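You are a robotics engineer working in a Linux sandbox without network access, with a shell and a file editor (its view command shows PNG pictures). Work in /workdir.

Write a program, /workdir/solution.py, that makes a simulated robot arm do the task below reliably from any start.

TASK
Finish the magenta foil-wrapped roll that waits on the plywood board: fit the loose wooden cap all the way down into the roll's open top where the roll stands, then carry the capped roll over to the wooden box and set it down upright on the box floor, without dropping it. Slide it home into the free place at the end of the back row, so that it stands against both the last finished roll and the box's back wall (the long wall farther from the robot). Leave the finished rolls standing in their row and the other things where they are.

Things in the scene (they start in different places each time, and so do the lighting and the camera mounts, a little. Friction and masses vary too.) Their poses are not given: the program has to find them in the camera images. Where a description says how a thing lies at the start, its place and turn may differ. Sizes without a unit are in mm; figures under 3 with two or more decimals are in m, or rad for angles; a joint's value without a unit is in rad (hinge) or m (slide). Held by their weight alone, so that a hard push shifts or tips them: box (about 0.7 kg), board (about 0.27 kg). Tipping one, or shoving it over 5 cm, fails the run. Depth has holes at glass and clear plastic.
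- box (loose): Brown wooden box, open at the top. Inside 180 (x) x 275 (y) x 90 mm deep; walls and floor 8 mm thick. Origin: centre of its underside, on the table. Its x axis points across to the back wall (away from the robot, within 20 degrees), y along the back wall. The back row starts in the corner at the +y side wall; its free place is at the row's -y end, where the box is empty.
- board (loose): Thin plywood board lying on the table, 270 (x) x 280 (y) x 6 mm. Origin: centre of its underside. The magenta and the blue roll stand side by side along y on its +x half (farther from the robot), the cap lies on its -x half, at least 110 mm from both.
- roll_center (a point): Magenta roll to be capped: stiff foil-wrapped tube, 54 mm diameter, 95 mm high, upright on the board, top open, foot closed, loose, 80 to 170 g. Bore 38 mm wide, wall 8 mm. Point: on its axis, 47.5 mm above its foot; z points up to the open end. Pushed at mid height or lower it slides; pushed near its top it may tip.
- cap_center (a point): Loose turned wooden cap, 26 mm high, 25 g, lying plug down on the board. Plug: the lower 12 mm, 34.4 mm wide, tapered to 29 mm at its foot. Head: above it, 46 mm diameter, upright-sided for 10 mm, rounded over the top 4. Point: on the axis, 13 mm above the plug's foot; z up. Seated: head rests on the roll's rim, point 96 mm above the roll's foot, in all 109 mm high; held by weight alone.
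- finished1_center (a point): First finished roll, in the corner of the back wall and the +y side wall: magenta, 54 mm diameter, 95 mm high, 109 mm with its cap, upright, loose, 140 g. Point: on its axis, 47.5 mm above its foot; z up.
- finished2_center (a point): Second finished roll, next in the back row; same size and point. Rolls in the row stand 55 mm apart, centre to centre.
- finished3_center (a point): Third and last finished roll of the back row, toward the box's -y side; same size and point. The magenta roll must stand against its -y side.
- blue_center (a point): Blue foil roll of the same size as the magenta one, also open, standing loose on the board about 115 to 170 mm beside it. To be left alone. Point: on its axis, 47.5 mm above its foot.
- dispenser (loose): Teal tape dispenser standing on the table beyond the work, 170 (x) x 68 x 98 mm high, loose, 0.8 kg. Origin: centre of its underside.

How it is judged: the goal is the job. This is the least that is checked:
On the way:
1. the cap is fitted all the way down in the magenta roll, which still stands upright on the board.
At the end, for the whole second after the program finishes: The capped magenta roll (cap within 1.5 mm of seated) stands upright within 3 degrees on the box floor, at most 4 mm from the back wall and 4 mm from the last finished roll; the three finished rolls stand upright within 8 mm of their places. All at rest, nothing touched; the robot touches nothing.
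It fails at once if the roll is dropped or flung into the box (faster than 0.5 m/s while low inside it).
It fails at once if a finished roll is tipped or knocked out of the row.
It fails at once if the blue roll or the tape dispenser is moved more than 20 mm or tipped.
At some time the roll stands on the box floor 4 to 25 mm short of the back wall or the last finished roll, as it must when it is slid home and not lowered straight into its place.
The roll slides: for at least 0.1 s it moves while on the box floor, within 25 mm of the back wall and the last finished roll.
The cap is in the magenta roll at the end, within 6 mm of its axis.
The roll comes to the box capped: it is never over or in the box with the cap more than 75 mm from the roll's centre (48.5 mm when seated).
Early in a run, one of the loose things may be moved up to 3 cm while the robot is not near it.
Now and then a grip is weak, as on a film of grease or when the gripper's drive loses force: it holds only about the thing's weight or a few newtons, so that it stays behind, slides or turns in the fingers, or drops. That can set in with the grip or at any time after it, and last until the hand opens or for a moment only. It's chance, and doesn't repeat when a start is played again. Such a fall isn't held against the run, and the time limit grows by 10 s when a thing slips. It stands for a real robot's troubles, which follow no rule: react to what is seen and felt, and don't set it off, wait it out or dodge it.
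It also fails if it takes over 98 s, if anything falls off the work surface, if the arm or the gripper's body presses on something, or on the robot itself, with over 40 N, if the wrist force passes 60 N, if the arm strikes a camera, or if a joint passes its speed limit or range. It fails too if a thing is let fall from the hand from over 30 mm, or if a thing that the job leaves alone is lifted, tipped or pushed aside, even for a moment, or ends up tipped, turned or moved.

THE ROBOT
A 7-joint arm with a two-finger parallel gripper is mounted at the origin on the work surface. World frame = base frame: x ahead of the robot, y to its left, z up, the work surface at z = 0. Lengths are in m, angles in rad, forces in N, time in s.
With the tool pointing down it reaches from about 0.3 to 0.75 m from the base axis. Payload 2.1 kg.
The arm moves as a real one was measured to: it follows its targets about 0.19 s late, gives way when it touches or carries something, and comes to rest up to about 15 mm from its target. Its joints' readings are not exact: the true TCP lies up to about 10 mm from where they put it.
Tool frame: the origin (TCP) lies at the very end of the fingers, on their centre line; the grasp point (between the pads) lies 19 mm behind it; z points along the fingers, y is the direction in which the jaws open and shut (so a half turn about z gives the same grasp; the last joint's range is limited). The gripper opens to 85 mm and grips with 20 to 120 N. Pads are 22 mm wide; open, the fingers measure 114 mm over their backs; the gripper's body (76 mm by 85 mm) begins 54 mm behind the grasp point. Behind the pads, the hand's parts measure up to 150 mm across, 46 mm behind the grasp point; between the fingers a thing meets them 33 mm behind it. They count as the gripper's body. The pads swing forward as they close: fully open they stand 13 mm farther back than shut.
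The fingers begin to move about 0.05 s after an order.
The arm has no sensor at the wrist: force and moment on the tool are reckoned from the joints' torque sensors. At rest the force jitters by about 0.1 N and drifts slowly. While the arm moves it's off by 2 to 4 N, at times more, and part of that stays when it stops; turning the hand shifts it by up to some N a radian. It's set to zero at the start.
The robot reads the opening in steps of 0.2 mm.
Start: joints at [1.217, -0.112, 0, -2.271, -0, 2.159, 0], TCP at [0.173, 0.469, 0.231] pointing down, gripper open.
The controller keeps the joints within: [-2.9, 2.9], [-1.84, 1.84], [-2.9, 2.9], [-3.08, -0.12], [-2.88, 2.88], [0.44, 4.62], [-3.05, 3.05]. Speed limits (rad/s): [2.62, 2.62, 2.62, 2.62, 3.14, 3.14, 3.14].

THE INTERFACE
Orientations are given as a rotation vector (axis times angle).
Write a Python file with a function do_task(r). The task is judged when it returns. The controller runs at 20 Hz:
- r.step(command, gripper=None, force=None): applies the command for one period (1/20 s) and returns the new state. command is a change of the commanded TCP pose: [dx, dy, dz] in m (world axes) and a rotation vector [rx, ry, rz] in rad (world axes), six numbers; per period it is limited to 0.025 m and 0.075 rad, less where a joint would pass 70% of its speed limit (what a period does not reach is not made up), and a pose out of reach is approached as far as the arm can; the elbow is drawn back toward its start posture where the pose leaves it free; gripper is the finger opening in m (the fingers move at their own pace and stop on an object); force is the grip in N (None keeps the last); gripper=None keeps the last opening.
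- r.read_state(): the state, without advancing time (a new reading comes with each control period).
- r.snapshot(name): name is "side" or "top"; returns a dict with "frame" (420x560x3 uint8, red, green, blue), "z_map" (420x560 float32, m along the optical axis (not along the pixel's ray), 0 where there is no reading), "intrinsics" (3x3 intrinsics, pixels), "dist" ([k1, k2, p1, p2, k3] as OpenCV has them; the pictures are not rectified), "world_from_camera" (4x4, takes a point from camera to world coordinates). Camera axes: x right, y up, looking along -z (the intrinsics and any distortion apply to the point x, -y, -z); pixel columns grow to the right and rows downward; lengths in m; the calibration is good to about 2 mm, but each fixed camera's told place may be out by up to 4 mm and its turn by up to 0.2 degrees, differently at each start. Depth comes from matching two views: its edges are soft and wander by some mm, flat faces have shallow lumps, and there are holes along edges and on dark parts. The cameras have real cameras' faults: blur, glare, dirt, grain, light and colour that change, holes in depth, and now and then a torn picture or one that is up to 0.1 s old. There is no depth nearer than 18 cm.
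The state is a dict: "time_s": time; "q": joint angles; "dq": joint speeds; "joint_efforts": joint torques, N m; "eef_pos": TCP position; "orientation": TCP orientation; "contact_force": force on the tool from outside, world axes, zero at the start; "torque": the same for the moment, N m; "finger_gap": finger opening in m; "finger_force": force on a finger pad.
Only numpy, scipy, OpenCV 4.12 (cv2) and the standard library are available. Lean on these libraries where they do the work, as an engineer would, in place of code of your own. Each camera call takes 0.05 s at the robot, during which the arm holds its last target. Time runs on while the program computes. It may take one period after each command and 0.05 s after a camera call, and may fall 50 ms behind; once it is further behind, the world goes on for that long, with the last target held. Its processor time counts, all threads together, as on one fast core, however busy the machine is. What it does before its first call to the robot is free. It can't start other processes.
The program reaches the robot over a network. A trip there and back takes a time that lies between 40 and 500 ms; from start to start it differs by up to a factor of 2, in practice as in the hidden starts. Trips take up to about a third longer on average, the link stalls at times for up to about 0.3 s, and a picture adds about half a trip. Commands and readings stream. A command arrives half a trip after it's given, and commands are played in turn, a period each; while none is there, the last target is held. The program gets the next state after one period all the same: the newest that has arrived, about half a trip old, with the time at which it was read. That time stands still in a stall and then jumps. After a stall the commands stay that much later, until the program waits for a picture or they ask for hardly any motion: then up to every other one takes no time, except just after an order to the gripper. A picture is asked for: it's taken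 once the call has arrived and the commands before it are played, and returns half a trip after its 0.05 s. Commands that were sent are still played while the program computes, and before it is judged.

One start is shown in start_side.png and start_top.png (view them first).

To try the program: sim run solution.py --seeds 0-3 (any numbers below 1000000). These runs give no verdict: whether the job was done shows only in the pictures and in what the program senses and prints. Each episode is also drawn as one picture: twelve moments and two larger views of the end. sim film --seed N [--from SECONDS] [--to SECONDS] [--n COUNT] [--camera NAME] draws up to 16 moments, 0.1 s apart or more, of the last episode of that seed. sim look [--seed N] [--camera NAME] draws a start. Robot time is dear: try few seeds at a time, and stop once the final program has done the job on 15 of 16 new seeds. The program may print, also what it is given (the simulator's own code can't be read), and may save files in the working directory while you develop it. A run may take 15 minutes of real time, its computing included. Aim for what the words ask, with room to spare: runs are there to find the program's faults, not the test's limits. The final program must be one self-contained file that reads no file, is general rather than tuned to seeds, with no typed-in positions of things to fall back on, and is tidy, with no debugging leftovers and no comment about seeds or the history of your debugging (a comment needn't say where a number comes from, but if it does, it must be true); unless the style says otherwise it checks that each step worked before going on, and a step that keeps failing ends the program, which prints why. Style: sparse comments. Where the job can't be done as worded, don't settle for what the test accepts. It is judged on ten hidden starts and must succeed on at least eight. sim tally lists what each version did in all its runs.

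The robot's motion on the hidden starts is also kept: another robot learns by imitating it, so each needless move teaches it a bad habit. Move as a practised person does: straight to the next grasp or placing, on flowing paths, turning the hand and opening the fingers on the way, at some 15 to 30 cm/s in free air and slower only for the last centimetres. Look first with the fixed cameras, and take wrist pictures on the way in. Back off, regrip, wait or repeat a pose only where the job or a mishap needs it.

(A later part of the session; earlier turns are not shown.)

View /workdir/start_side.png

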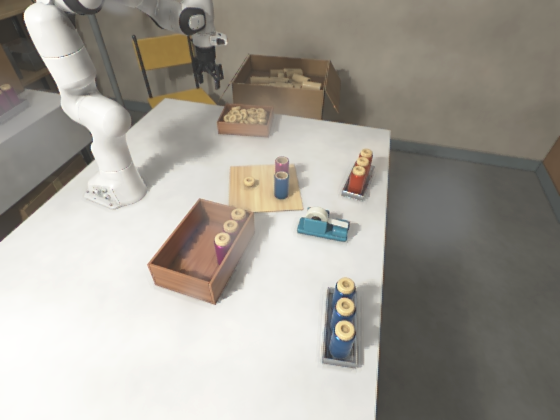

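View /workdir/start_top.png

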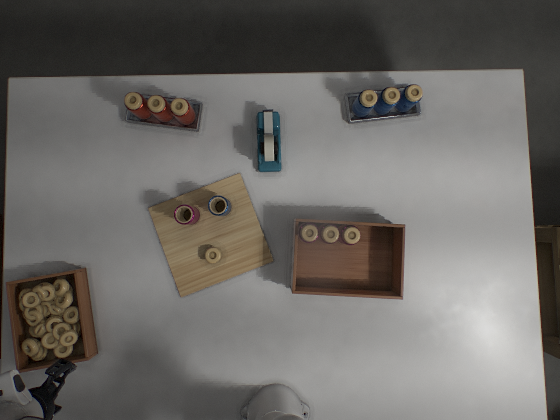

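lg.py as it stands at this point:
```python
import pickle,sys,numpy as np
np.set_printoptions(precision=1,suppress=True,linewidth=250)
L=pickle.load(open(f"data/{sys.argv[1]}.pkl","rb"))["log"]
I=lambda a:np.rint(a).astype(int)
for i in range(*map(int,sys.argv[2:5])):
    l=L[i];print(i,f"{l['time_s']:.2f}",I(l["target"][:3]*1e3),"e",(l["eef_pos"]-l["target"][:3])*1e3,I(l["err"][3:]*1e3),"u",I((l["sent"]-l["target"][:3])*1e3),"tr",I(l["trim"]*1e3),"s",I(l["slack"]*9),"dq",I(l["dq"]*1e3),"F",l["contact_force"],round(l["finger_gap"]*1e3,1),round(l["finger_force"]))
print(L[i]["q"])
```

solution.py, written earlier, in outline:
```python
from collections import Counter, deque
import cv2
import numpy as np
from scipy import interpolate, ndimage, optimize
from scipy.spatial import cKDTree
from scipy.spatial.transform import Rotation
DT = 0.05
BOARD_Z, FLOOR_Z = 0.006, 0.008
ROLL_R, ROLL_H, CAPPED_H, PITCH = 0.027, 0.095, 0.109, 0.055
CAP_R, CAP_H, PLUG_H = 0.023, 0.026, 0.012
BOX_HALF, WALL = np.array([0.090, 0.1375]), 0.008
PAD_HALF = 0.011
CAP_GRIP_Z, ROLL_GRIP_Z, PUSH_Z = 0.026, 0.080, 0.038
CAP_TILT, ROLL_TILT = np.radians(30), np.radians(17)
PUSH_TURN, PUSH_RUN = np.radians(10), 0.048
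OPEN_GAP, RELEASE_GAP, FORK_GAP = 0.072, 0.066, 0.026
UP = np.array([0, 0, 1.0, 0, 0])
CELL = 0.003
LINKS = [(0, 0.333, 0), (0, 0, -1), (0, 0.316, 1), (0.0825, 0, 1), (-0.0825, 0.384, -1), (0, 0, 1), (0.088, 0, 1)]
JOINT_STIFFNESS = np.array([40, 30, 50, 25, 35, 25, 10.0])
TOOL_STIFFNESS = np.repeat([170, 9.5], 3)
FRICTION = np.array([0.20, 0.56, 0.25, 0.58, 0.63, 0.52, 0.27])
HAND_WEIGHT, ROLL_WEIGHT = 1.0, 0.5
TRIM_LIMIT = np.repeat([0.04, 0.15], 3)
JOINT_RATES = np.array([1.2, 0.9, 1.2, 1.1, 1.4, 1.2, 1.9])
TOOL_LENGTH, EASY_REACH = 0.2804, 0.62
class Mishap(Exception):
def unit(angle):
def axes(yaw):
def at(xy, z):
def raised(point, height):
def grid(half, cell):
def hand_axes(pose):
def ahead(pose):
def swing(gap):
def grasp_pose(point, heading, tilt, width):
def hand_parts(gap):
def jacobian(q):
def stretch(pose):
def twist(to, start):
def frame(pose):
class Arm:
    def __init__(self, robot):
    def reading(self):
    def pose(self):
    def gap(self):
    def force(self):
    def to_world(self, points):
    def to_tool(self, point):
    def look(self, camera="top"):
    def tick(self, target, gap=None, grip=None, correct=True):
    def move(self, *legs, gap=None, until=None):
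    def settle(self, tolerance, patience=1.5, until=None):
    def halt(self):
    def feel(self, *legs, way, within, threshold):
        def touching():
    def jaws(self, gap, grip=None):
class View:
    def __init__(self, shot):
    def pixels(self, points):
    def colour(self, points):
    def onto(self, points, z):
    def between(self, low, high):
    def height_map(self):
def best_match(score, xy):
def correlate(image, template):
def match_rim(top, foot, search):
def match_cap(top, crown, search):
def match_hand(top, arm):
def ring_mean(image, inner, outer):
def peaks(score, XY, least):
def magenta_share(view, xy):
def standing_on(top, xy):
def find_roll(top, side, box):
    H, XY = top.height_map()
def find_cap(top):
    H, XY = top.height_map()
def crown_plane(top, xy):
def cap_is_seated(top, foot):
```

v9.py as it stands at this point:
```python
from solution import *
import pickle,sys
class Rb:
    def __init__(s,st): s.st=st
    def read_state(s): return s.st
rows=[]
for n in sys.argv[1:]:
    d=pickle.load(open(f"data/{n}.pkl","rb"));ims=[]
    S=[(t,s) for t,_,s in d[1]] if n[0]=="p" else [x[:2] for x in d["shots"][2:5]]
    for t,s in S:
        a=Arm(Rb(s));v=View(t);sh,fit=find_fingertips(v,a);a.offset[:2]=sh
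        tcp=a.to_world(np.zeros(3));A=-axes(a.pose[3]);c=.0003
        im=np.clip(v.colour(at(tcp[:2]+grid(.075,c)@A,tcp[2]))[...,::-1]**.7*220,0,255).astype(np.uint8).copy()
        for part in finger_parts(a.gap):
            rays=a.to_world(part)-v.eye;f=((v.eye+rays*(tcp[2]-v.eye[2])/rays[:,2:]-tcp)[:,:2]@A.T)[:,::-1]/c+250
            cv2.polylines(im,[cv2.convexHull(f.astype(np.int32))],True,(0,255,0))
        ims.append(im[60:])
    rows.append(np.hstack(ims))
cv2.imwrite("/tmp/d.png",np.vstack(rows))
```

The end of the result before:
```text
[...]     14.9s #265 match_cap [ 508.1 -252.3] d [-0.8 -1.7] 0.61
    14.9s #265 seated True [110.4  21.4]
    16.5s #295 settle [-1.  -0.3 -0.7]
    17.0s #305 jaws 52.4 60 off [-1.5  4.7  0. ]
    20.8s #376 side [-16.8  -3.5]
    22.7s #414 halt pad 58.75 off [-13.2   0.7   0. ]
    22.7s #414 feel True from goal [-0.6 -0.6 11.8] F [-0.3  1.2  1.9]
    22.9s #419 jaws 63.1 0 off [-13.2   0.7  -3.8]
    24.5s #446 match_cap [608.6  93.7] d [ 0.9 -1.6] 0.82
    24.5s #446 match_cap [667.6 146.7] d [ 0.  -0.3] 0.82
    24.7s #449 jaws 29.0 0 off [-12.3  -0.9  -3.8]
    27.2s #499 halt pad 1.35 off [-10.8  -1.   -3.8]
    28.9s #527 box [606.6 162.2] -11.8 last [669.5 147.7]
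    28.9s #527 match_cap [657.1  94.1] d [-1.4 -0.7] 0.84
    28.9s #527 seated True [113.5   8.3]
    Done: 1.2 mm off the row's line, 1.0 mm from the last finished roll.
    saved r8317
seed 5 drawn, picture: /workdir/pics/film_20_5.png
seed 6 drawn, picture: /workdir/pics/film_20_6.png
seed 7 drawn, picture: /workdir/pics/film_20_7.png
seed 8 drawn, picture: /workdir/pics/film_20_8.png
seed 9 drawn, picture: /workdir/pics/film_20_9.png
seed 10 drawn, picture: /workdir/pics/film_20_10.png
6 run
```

```bash
cd /workdir; cat > v9.py <<'E'
from solution import *
import pickle,sys
class Rb:
    def __init__(s,st): s.st=st
    def read_state(s): return s.st
ims=[]
for n in sys.argv[1:]:
    n,ks=n.split(":");d=pickle.load(open(f"data/{n}.pkl","rb"))
    for k in ks.split(","):
        t,s=d["shots"][int(k)][:2]
        a=Arm(Rb(s));v=View(t);sh,fit=match_hand(v,a);a.offset[:2]=sh
        tcp=a.to_world(np.zeros(3));A=-axes(a.pose[3]);c=.0003
        im=np.clip(v.colour(at(tcp[:2]+grid(.066,c)@A,tcp[2]))[...,::-1]**.7*240,0,255).astype(np.uint8).copy()
        px=lambda p:((v.onto(p,tcp[2])-tcp[:2])@A.T)[...,::-1]/c+220
        for part in hand_parts(a.gap): cv2.polylines(im,[cv2.convexHull(px(a.to_world(part)).astype(np.int32))],True,(0,160,0))
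        cr=raised(a.to_world(np.array([0,0,-.0137])),.002);xy,f=match_cap(v,cr,.012)
        cv2.circle(im,tuple(int(x) for x in px(at(xy,cr[2]))),2,(0,0,255),-1);cv2.putText(im,f"{n}:{k}",(5,20),0,.7,(255,0,0),2)
        ims.append(im)
ims+=[ims[0]*0]*(-len(ims)%4)
cv2.imwrite("/tmp/d.png",np.vstack([np.hstack(ims[i:i+4]) for i in range(0,len(ims),4)]))
E
python3 v9.py r1338:3,9,10,11 r690:3,4 r229:3,4 r2471:3,4 r2062:3,4; python3 lg.py r1338 180 212 2
```

View /tmp/d.png

```text
180 10.25 [587 407 123] e [-1.2 -0.4  6.4] [6 3 3] u [ 1  2 -2] tr [ 0  2 -1  0  1  2] s [ 9  9 -9 -9  9  9 -9] dq [-13  54 -48  -6  14  83 -28] F [-2.2 -2.1  0.3] 43.9 41
182 10.33 [587 407 123] e [-0.1 -1.4  4.1] [6 3 3] u [ 1  3 -1] tr [-1  2 -1  1  1  2] s [ 9  9 -9 -5  9  9 -9] dq [  1  46 -21  -5  10  58  -3] F [-1.9 -3.1  0.4] 43.9 41
184 10.43 [587 407 123] e [ 0.1 -1.3  1.6] [5 3 2] u [ 2  4 -1] tr [-1  3 -1  1  1  2] s [ 9  9 -9 -2  9  9 -9] dq [ 2 35 -3 -1 12 40  1] F [-2.4 -1.4  0.7] 43.9 41
186 10.53 [587 407 123] e [-0.  -0.9 -0.4] [5 2 2] u [2 4 0] tr [-1  3 -1  1  1  2] s [ 9  6 -9 -1  9  9 -9] dq [ 0 17 -5  0 18 27 -5] F [-2.3 -1.3  0.4] 43.9 41
188 10.63 [587 407 123] e [ 0.1 -0.8 -1.2] [3 1 2] u [1 4 2] tr [-1  3 -1  1  1  2] s [ 9  1 -9 -3  9  9 -9] dq [  2   2 -13   0  24  14 -13] F [-2.  -2.1  0.5] 43.9 41
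190 10.75 [587 407 122] e [ 0.3 -0.8 -0.5] [2 0 2] u [0 3 2] tr [-1  3 -1  1  1  2] s [ 9  1 -9 -6  9  9 -9] dq [ 16   0 -29   1  29  12 -15] F [-2.4 -2.4  0.5] 43.9 41
192 10.85 [587 407 120] e [ 0.5 -0.8  1.5] [1 0 2] u [ 0  3 -1] tr [-1  3  0  1  1  3] s [ 9  9 -9 -9  9  9 -6] dq [ 23   1 -30  -1  29  11 -15] F [-2.2 -2.   0.8] 43.9 41
194 10.95 [587 407 118] e [ 0.6 -0.6  4.2] [0 0 2] u [ 0  3 -1] tr [-1  3  0  1  1  3] s [ 9  9 -9 -9  9  9  1] dq [ 22   0 -30   0  20   7 -12] F [-1.9 -1.7  0.9] 43.9 41
196 11.03 [587 407 115] e [ 0.6 -0.6  6.8] [0 0 2] u [-1  4 -1] tr [-1  3  0  1  1  3] s [ 9  9 -9 -9  9  9  9] dq [ 25   1 -26  -5  17   6   0] F [-1.7 -1.5  0.7] 43.9 41
198 11.14 [587 407 113] e [ 0.3 -0.4  8.3] [-1  0  2] u [-1  4 -2] tr [-1  3  0  1  1  3] s [ 9  9 -9 -9  9  9  9] dq [ 35  21 -42 -13  23  35   0] F [-1.8 -1.9  0.8] 43.9 41
200 11.25 [587 407 110] e [ 0.2 -0.3  8.7] [-1  0  2] u [-1  3 -2] tr [-1  3 -1  1  1  3] s [ 9  9 -9 -9  9  9  9] dq [ 51  23 -64  -2   5  40  -3] F [-2.3 -2.5  4. ] 43.9 41
202 11.35 [588 407 119] e [ 0.3  0.  -0.1] [0 1 1] u [0 3 0] tr [-1  2 -1  1  1  3] s [ 9  5 -9 -8  9  9  1] dq [ 34   5 -39  -4  16  13   1] F [-1.9 -3.3  3.5] 43.9 41
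204 11.37 [588 407 120] e [ 0.3  0.1 -1.5] [1 2 1] u [-2  2  3] tr [-1  2 -1  1  1  3] s [ 9 -3 -9 -9  9  5 -7] dq [ 34   6 -38  -1  11  19  -3] F [-1.7 -3.4  3.4] 43.9 41
206 11.37 [588 407 128] e [ 0.3  0.1 -9. ] [1 2 1] u [-2  2  7] tr [-1  2 -1  1  1  3] s [ 9 -9 -9 -2  9 -3 -9] dq [ 34   6 -38  -1  11  19  -3] F [-1.7 -3.4  3.4] 43.9 41
208 11.64 [588 407 141] e [  0.2  -0.6 -25. ] [1 2 1] u [-1  2  8] tr [-1  2 -1  1  1  3] s [ 9 -9 -9  6  9 -9 -9] dq [ 1 -1 -9  3  4  4 -2] F [-0.9 -3.3  0.9] 43.9 41
210 11.72 [588 407 156] e [  0.4  -0.9 -39.9] [1 2 3] u [-1  3  9] tr [-1  2  0  1  1  3] s [ 9 -9 -6  9  9 -9 -9] dq [-1 -4 -5  0  2  2  2] F [-1.4 -3.3  0.3] 43.9 41
[ 0.9  0.7 -0.2 -1.5 -0.5  2.2  1.8]
```

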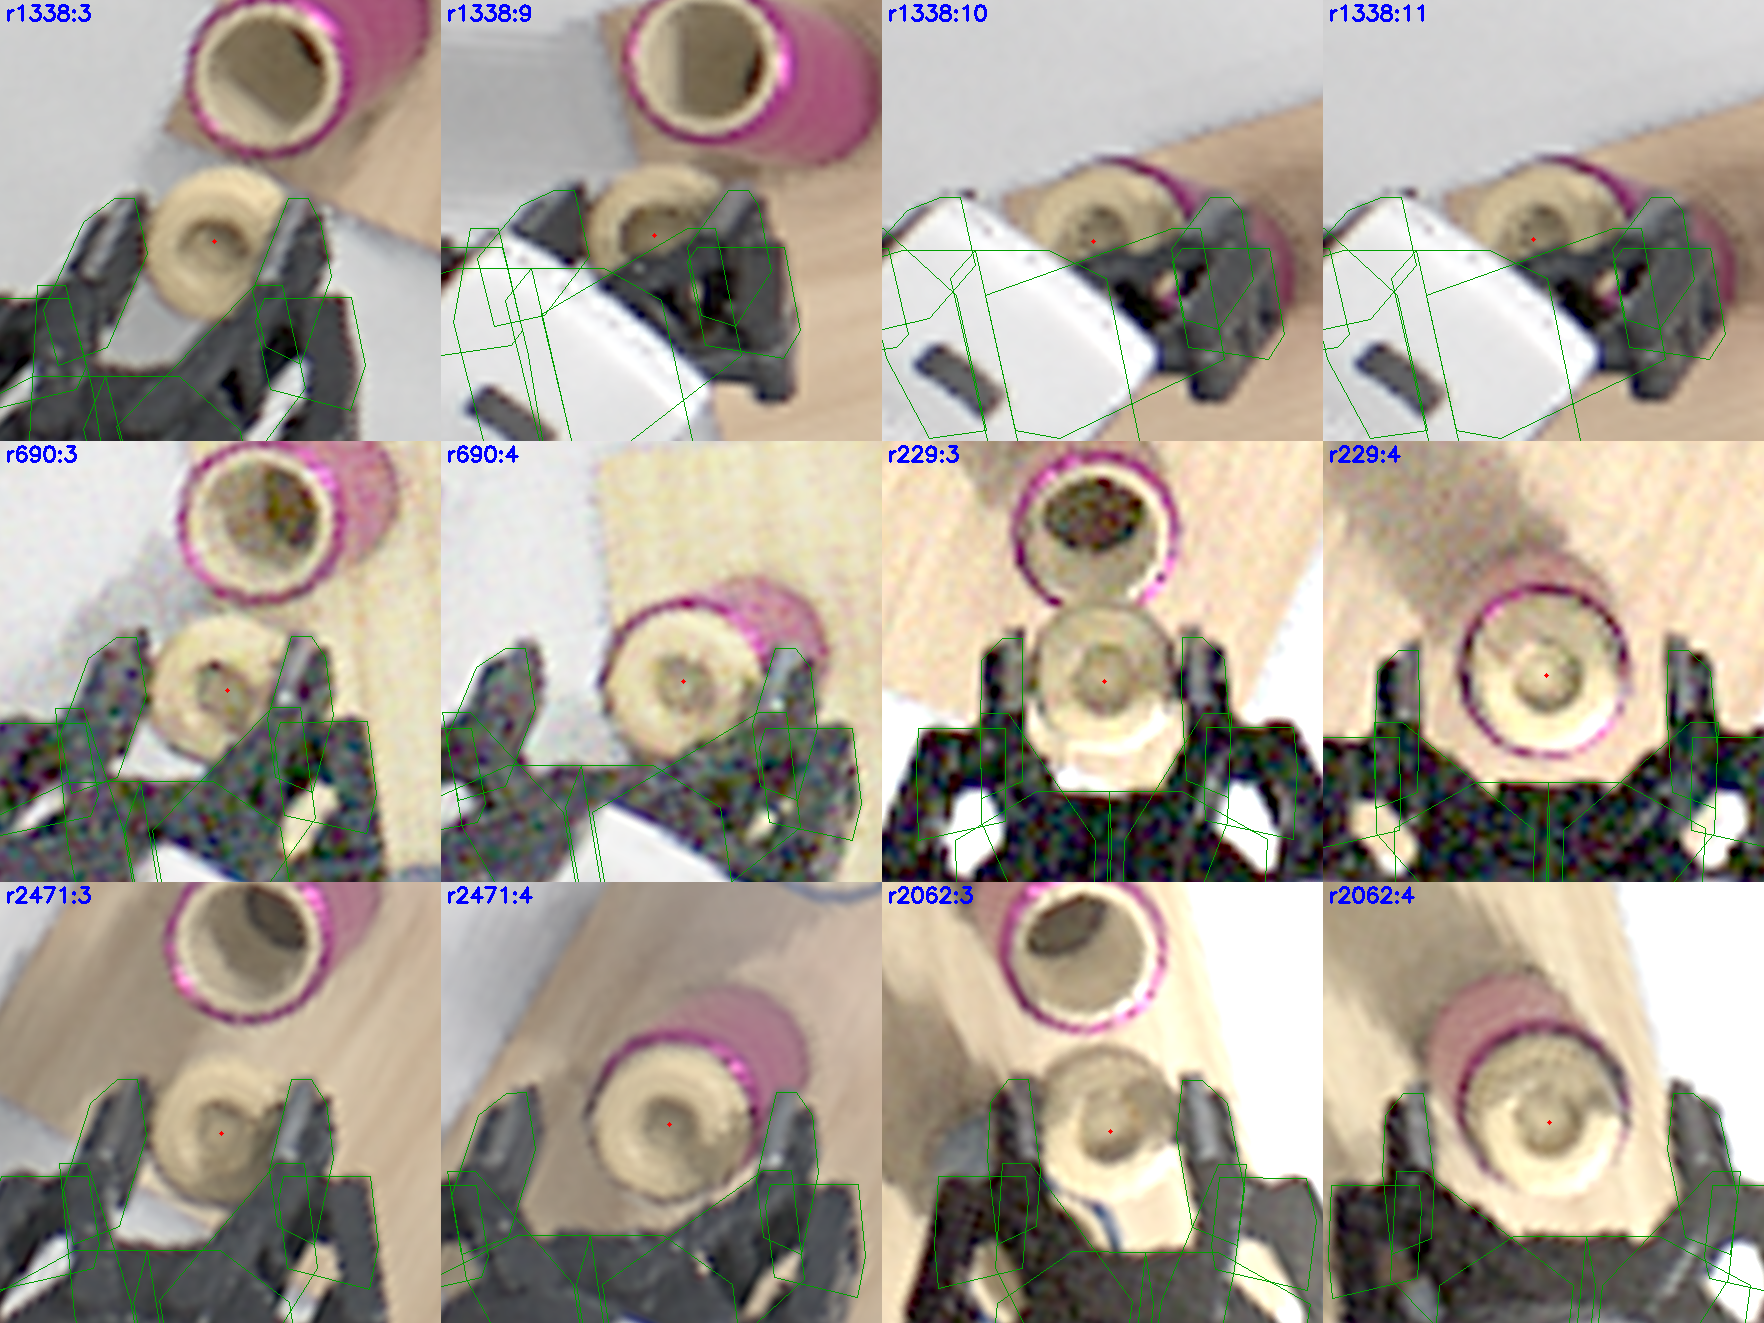

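```bash
cd /workdir; cat > v13.py <<'E'
from solution import *
import pickle,sys
cols=[]
for n in sys.argv[1:]:
    S=pickle.load(open(f"data/{n}.pkl","rb"))["shots"];t=View(S[0][0]);b=Box(t);r,_=find_roll(t,View(S[1][0]),b);col=[]
    for v,c,z,rs in ((t,r[:2],.101,(19,27)),(View(S[4][0]),r[:2],.101,(27,)),(View(S[4][0]),r[:2],.113,(10.7,21)),(t,b.last,.103,(27,))):
        im=np.clip(v.colour(at(c+grid(.04,.00025),z))[::-1,::-1,::-1]**.8*230,0,255).astype(np.uint8).copy()
        for q in rs: cv2.circle(im,(160,160),int(q*4),(0,255,0))
        col.append(im)
    cols.append(np.vstack(col))
cv2.imwrite("/tmp/d.png",np.hstack(cols))
E
python3 v13.py r2471 r690 r229 r2062 r8317
```

View /tmp/d.png

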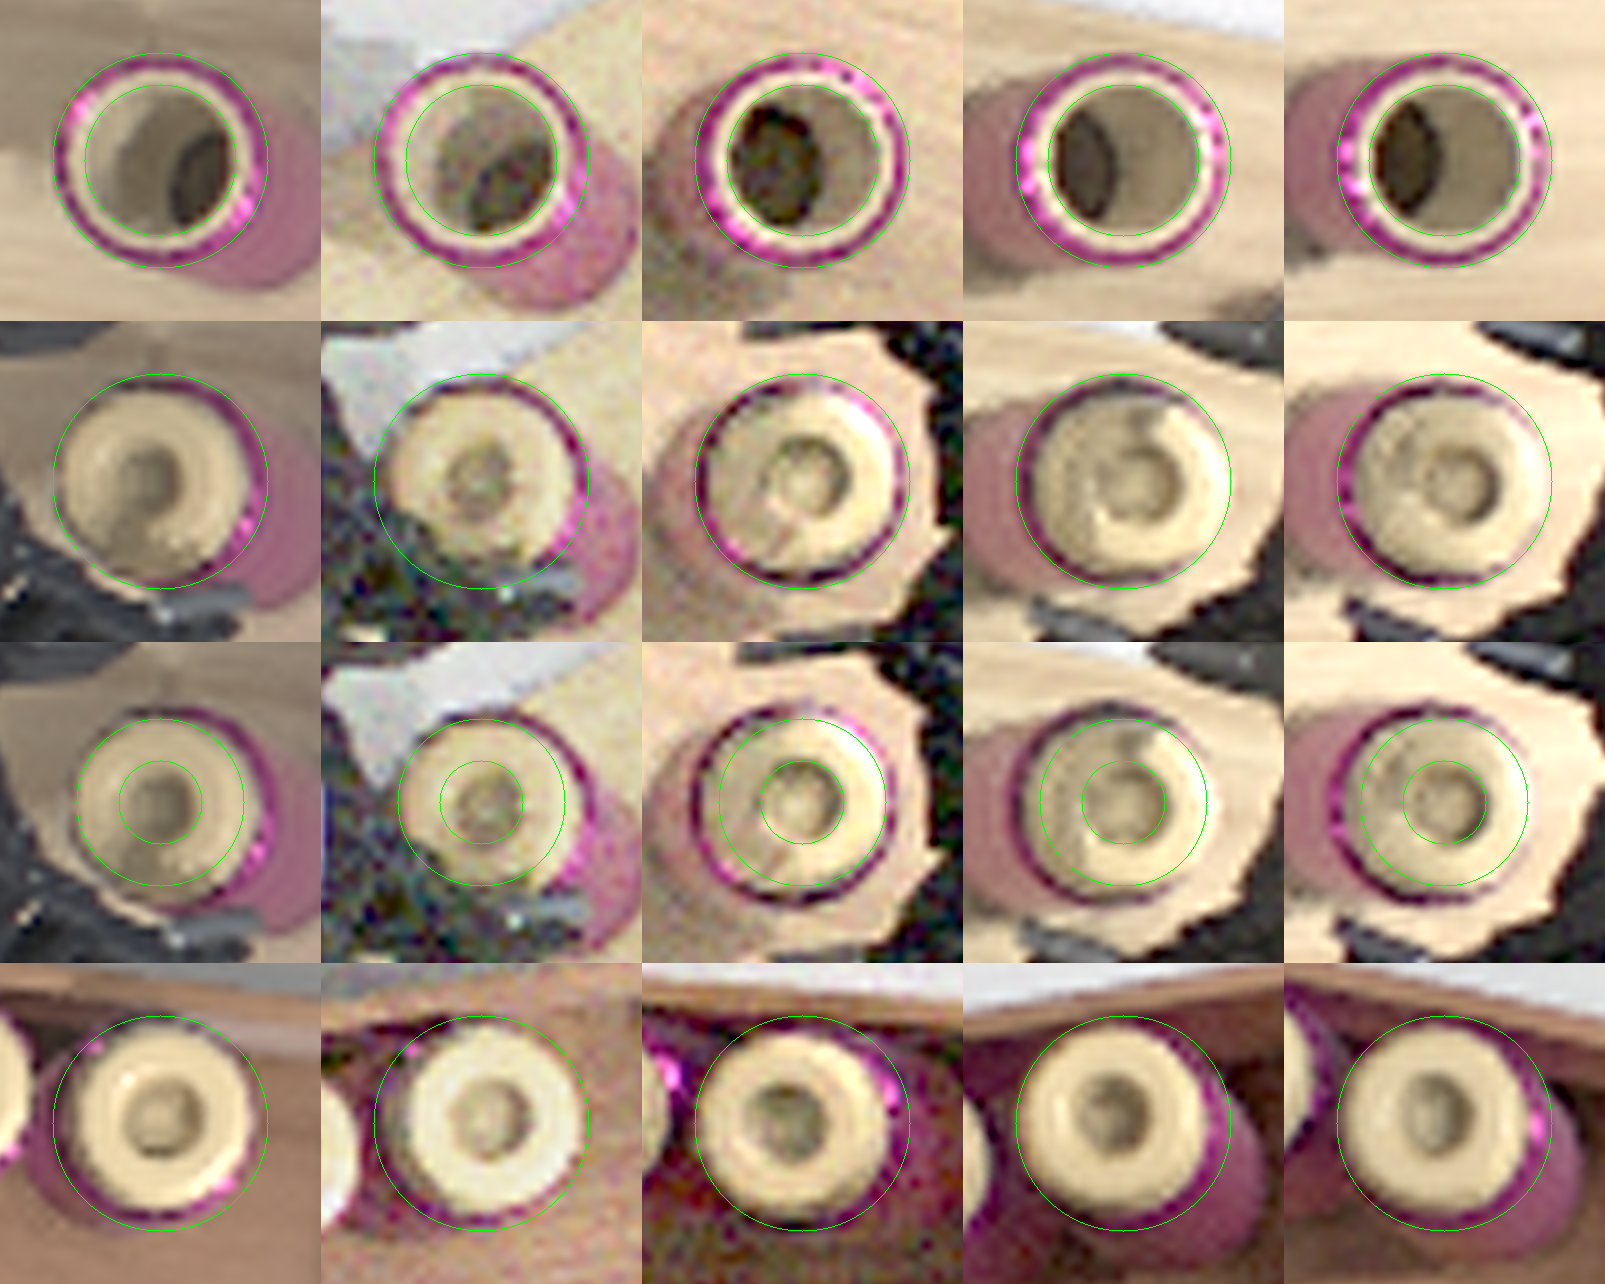

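```bash
cd /workdir; python3 - <<'E'
import pickle,numpy as np
np.set_printoptions(precision=2,suppress=True,linewidth=300)
for n,a,b in (("r1338",192,207),("r1338",362,376),("r690",202,213),("r2471",200,211)):
    L=pickle.load(open(f"data/{n}.pkl","rb"))["log"];print(n,np.degrees(L[a]["target"][3]))
    for l in L[a:b]: print(l["contact_force"],l["torque"],round(l["finger_force"],2))
E
```

```text
r1338 -45.0
[-2.17 -2.05  0.84] [ 0.34  0.46 -0.31] 40.63
[-2.15 -1.86  0.94] [ 0.35  0.45 -0.27] 40.63
[-1.89 -1.72  0.95] [ 0.37  0.43 -0.25] 40.63
[-1.88 -1.6   0.79] [ 0.38  0.45 -0.23] 40.63
[-1.68 -1.55  0.73] [ 0.4   0.45 -0.21] 40.63
[-1.69 -1.81  0.69] [ 0.37  0.46 -0.24] 40.63
[-1.84 -1.93  0.83] [ 0.34  0.45 -0.27] 40.63
[-1.88 -2.06  1.21] [ 0.33  0.41 -0.28] 40.63
[-2.31 -2.53  4.02] [-0.04  0.2  -0.36] 40.88
[-2.36 -2.95  3.63] [-0.03  0.39 -0.41] 40.83
[-1.86 -3.31  3.54] [-0.02  0.3  -0.41] 40.74
[-1.66 -3.4   3.37] [-0.03  0.28 -0.41] 40.75
[-1.66 -3.4   3.37] [-0.03  0.28 -0.41] 40.75
[-1.66 -3.4   3.37] [-0.03  0.28 -0.41] 40.75
[-1.66 -3.4   3.37] [-0.03  0.28 -0.41] 40.75
r1338 85.0
[-0.3  -0.67  0.26] [-0.74  0.1   0.06] 40.72
[-0.4  -0.57  0.57] [-0.67  0.13  0.07] 40.72
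[ 0.14 -0.52  1.32] [-0.62  0.11  0.02] 40.72
[-0.67 -0.22  1.48] [-0.57  0.17  0.08] 40.72
[-0.61 -0.42  0.87] [-0.64  0.14  0.08] 40.72
[-0.26 -0.53  0.73] [-0.67  0.11  0.04] 40.72
[-0.71 -0.58  1.24] [-0.64  0.15  0.1 ] 40.72
[-1.46 -1.3   5.4 ] [-0.01  0.25  0.23] 41.06
[-1.21 -1.03  4.22] [-0.39  0.21  0.15] 40.91
[-1.4  -0.81  4.92] [-0.26  0.28  0.17] 40.96
[-1.16 -0.92  5.62] [-0.16  0.29  0.15] 41.0
[-1.43 -1.04  5.59] [-0.18  0.29  0.17] 41.03
[-0.93 -0.82  3.99] [-0.37  0.22  0.12] 40.85
[-1.4  -0.54  2.75] [-0.49  0.23  0.17] 40.81
r690 -65.0
[-4.47 -1.3  -0.53] [0.59 0.23 0.4 ] 40.66
[-5.05 -0.84 -0.41] [0.52 0.29 0.41] 40.7
[-5.28 -0.98 -0.47] [0.44 0.28 0.42] 40.7
[-5.   -0.57 -0.51] [0.51 0.27 0.43] 40.67
[-5.18 -1.77 -0.95] [0.45 0.3  0.41] 40.67
[-4.63 -1.83 -1.24] [0.45 0.29 0.35] 40.68
[-3.96 -2.07  4.75] [-0.41 -0.29  0.34] 44.42
[-4.34 -1.39  1.23] [0.23 0.16 0.37] 41.81
[-5.15 -1.58  2.04] [0.06 0.21 0.33] 42.5
[-5.23 -1.59  2.05] [0.05 0.21 0.33] 42.55
[-5.33 -1.14  2.23] [0.09 0.22 0.34] 42.51
r2471 -65.0
[ 3.07 -1.09  0.47] [ 0.36 -0.96 -0.23] 40.68
[ 2.61 -0.45  0.36] [ 0.52 -0.82 -0.14] 40.68
[ 1.61 -1.2   1.12] [ 0.29 -0.56 -0.23] 40.68
[ 2.26 -1.11  0.81] [ 0.34 -0.75 -0.22] 40.68
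[ 1.53 -1.93  0.1 ] [ 0.04 -0.39 -0.35] 40.68
[ 0.65 -1.71 -0.22] [ 0.06 -0.05 -0.31] 40.68
[ 1.7  -0.99  4.96] [-0.3  -0.75 -0.25] 43.88
[ 1.69 -1.44  2.83] [-0.09 -0.59 -0.3 ] 42.14
[ 1.73 -1.2   2.5 ] [-0.05 -0.61 -0.27] 42.35
[ 2.07 -1.26  3.28] [-0.01 -0.81 -0.27] 42.3
[ 1.99 -1.18  3.01] [-0.06 -0.72 -0.27] 42.39
```

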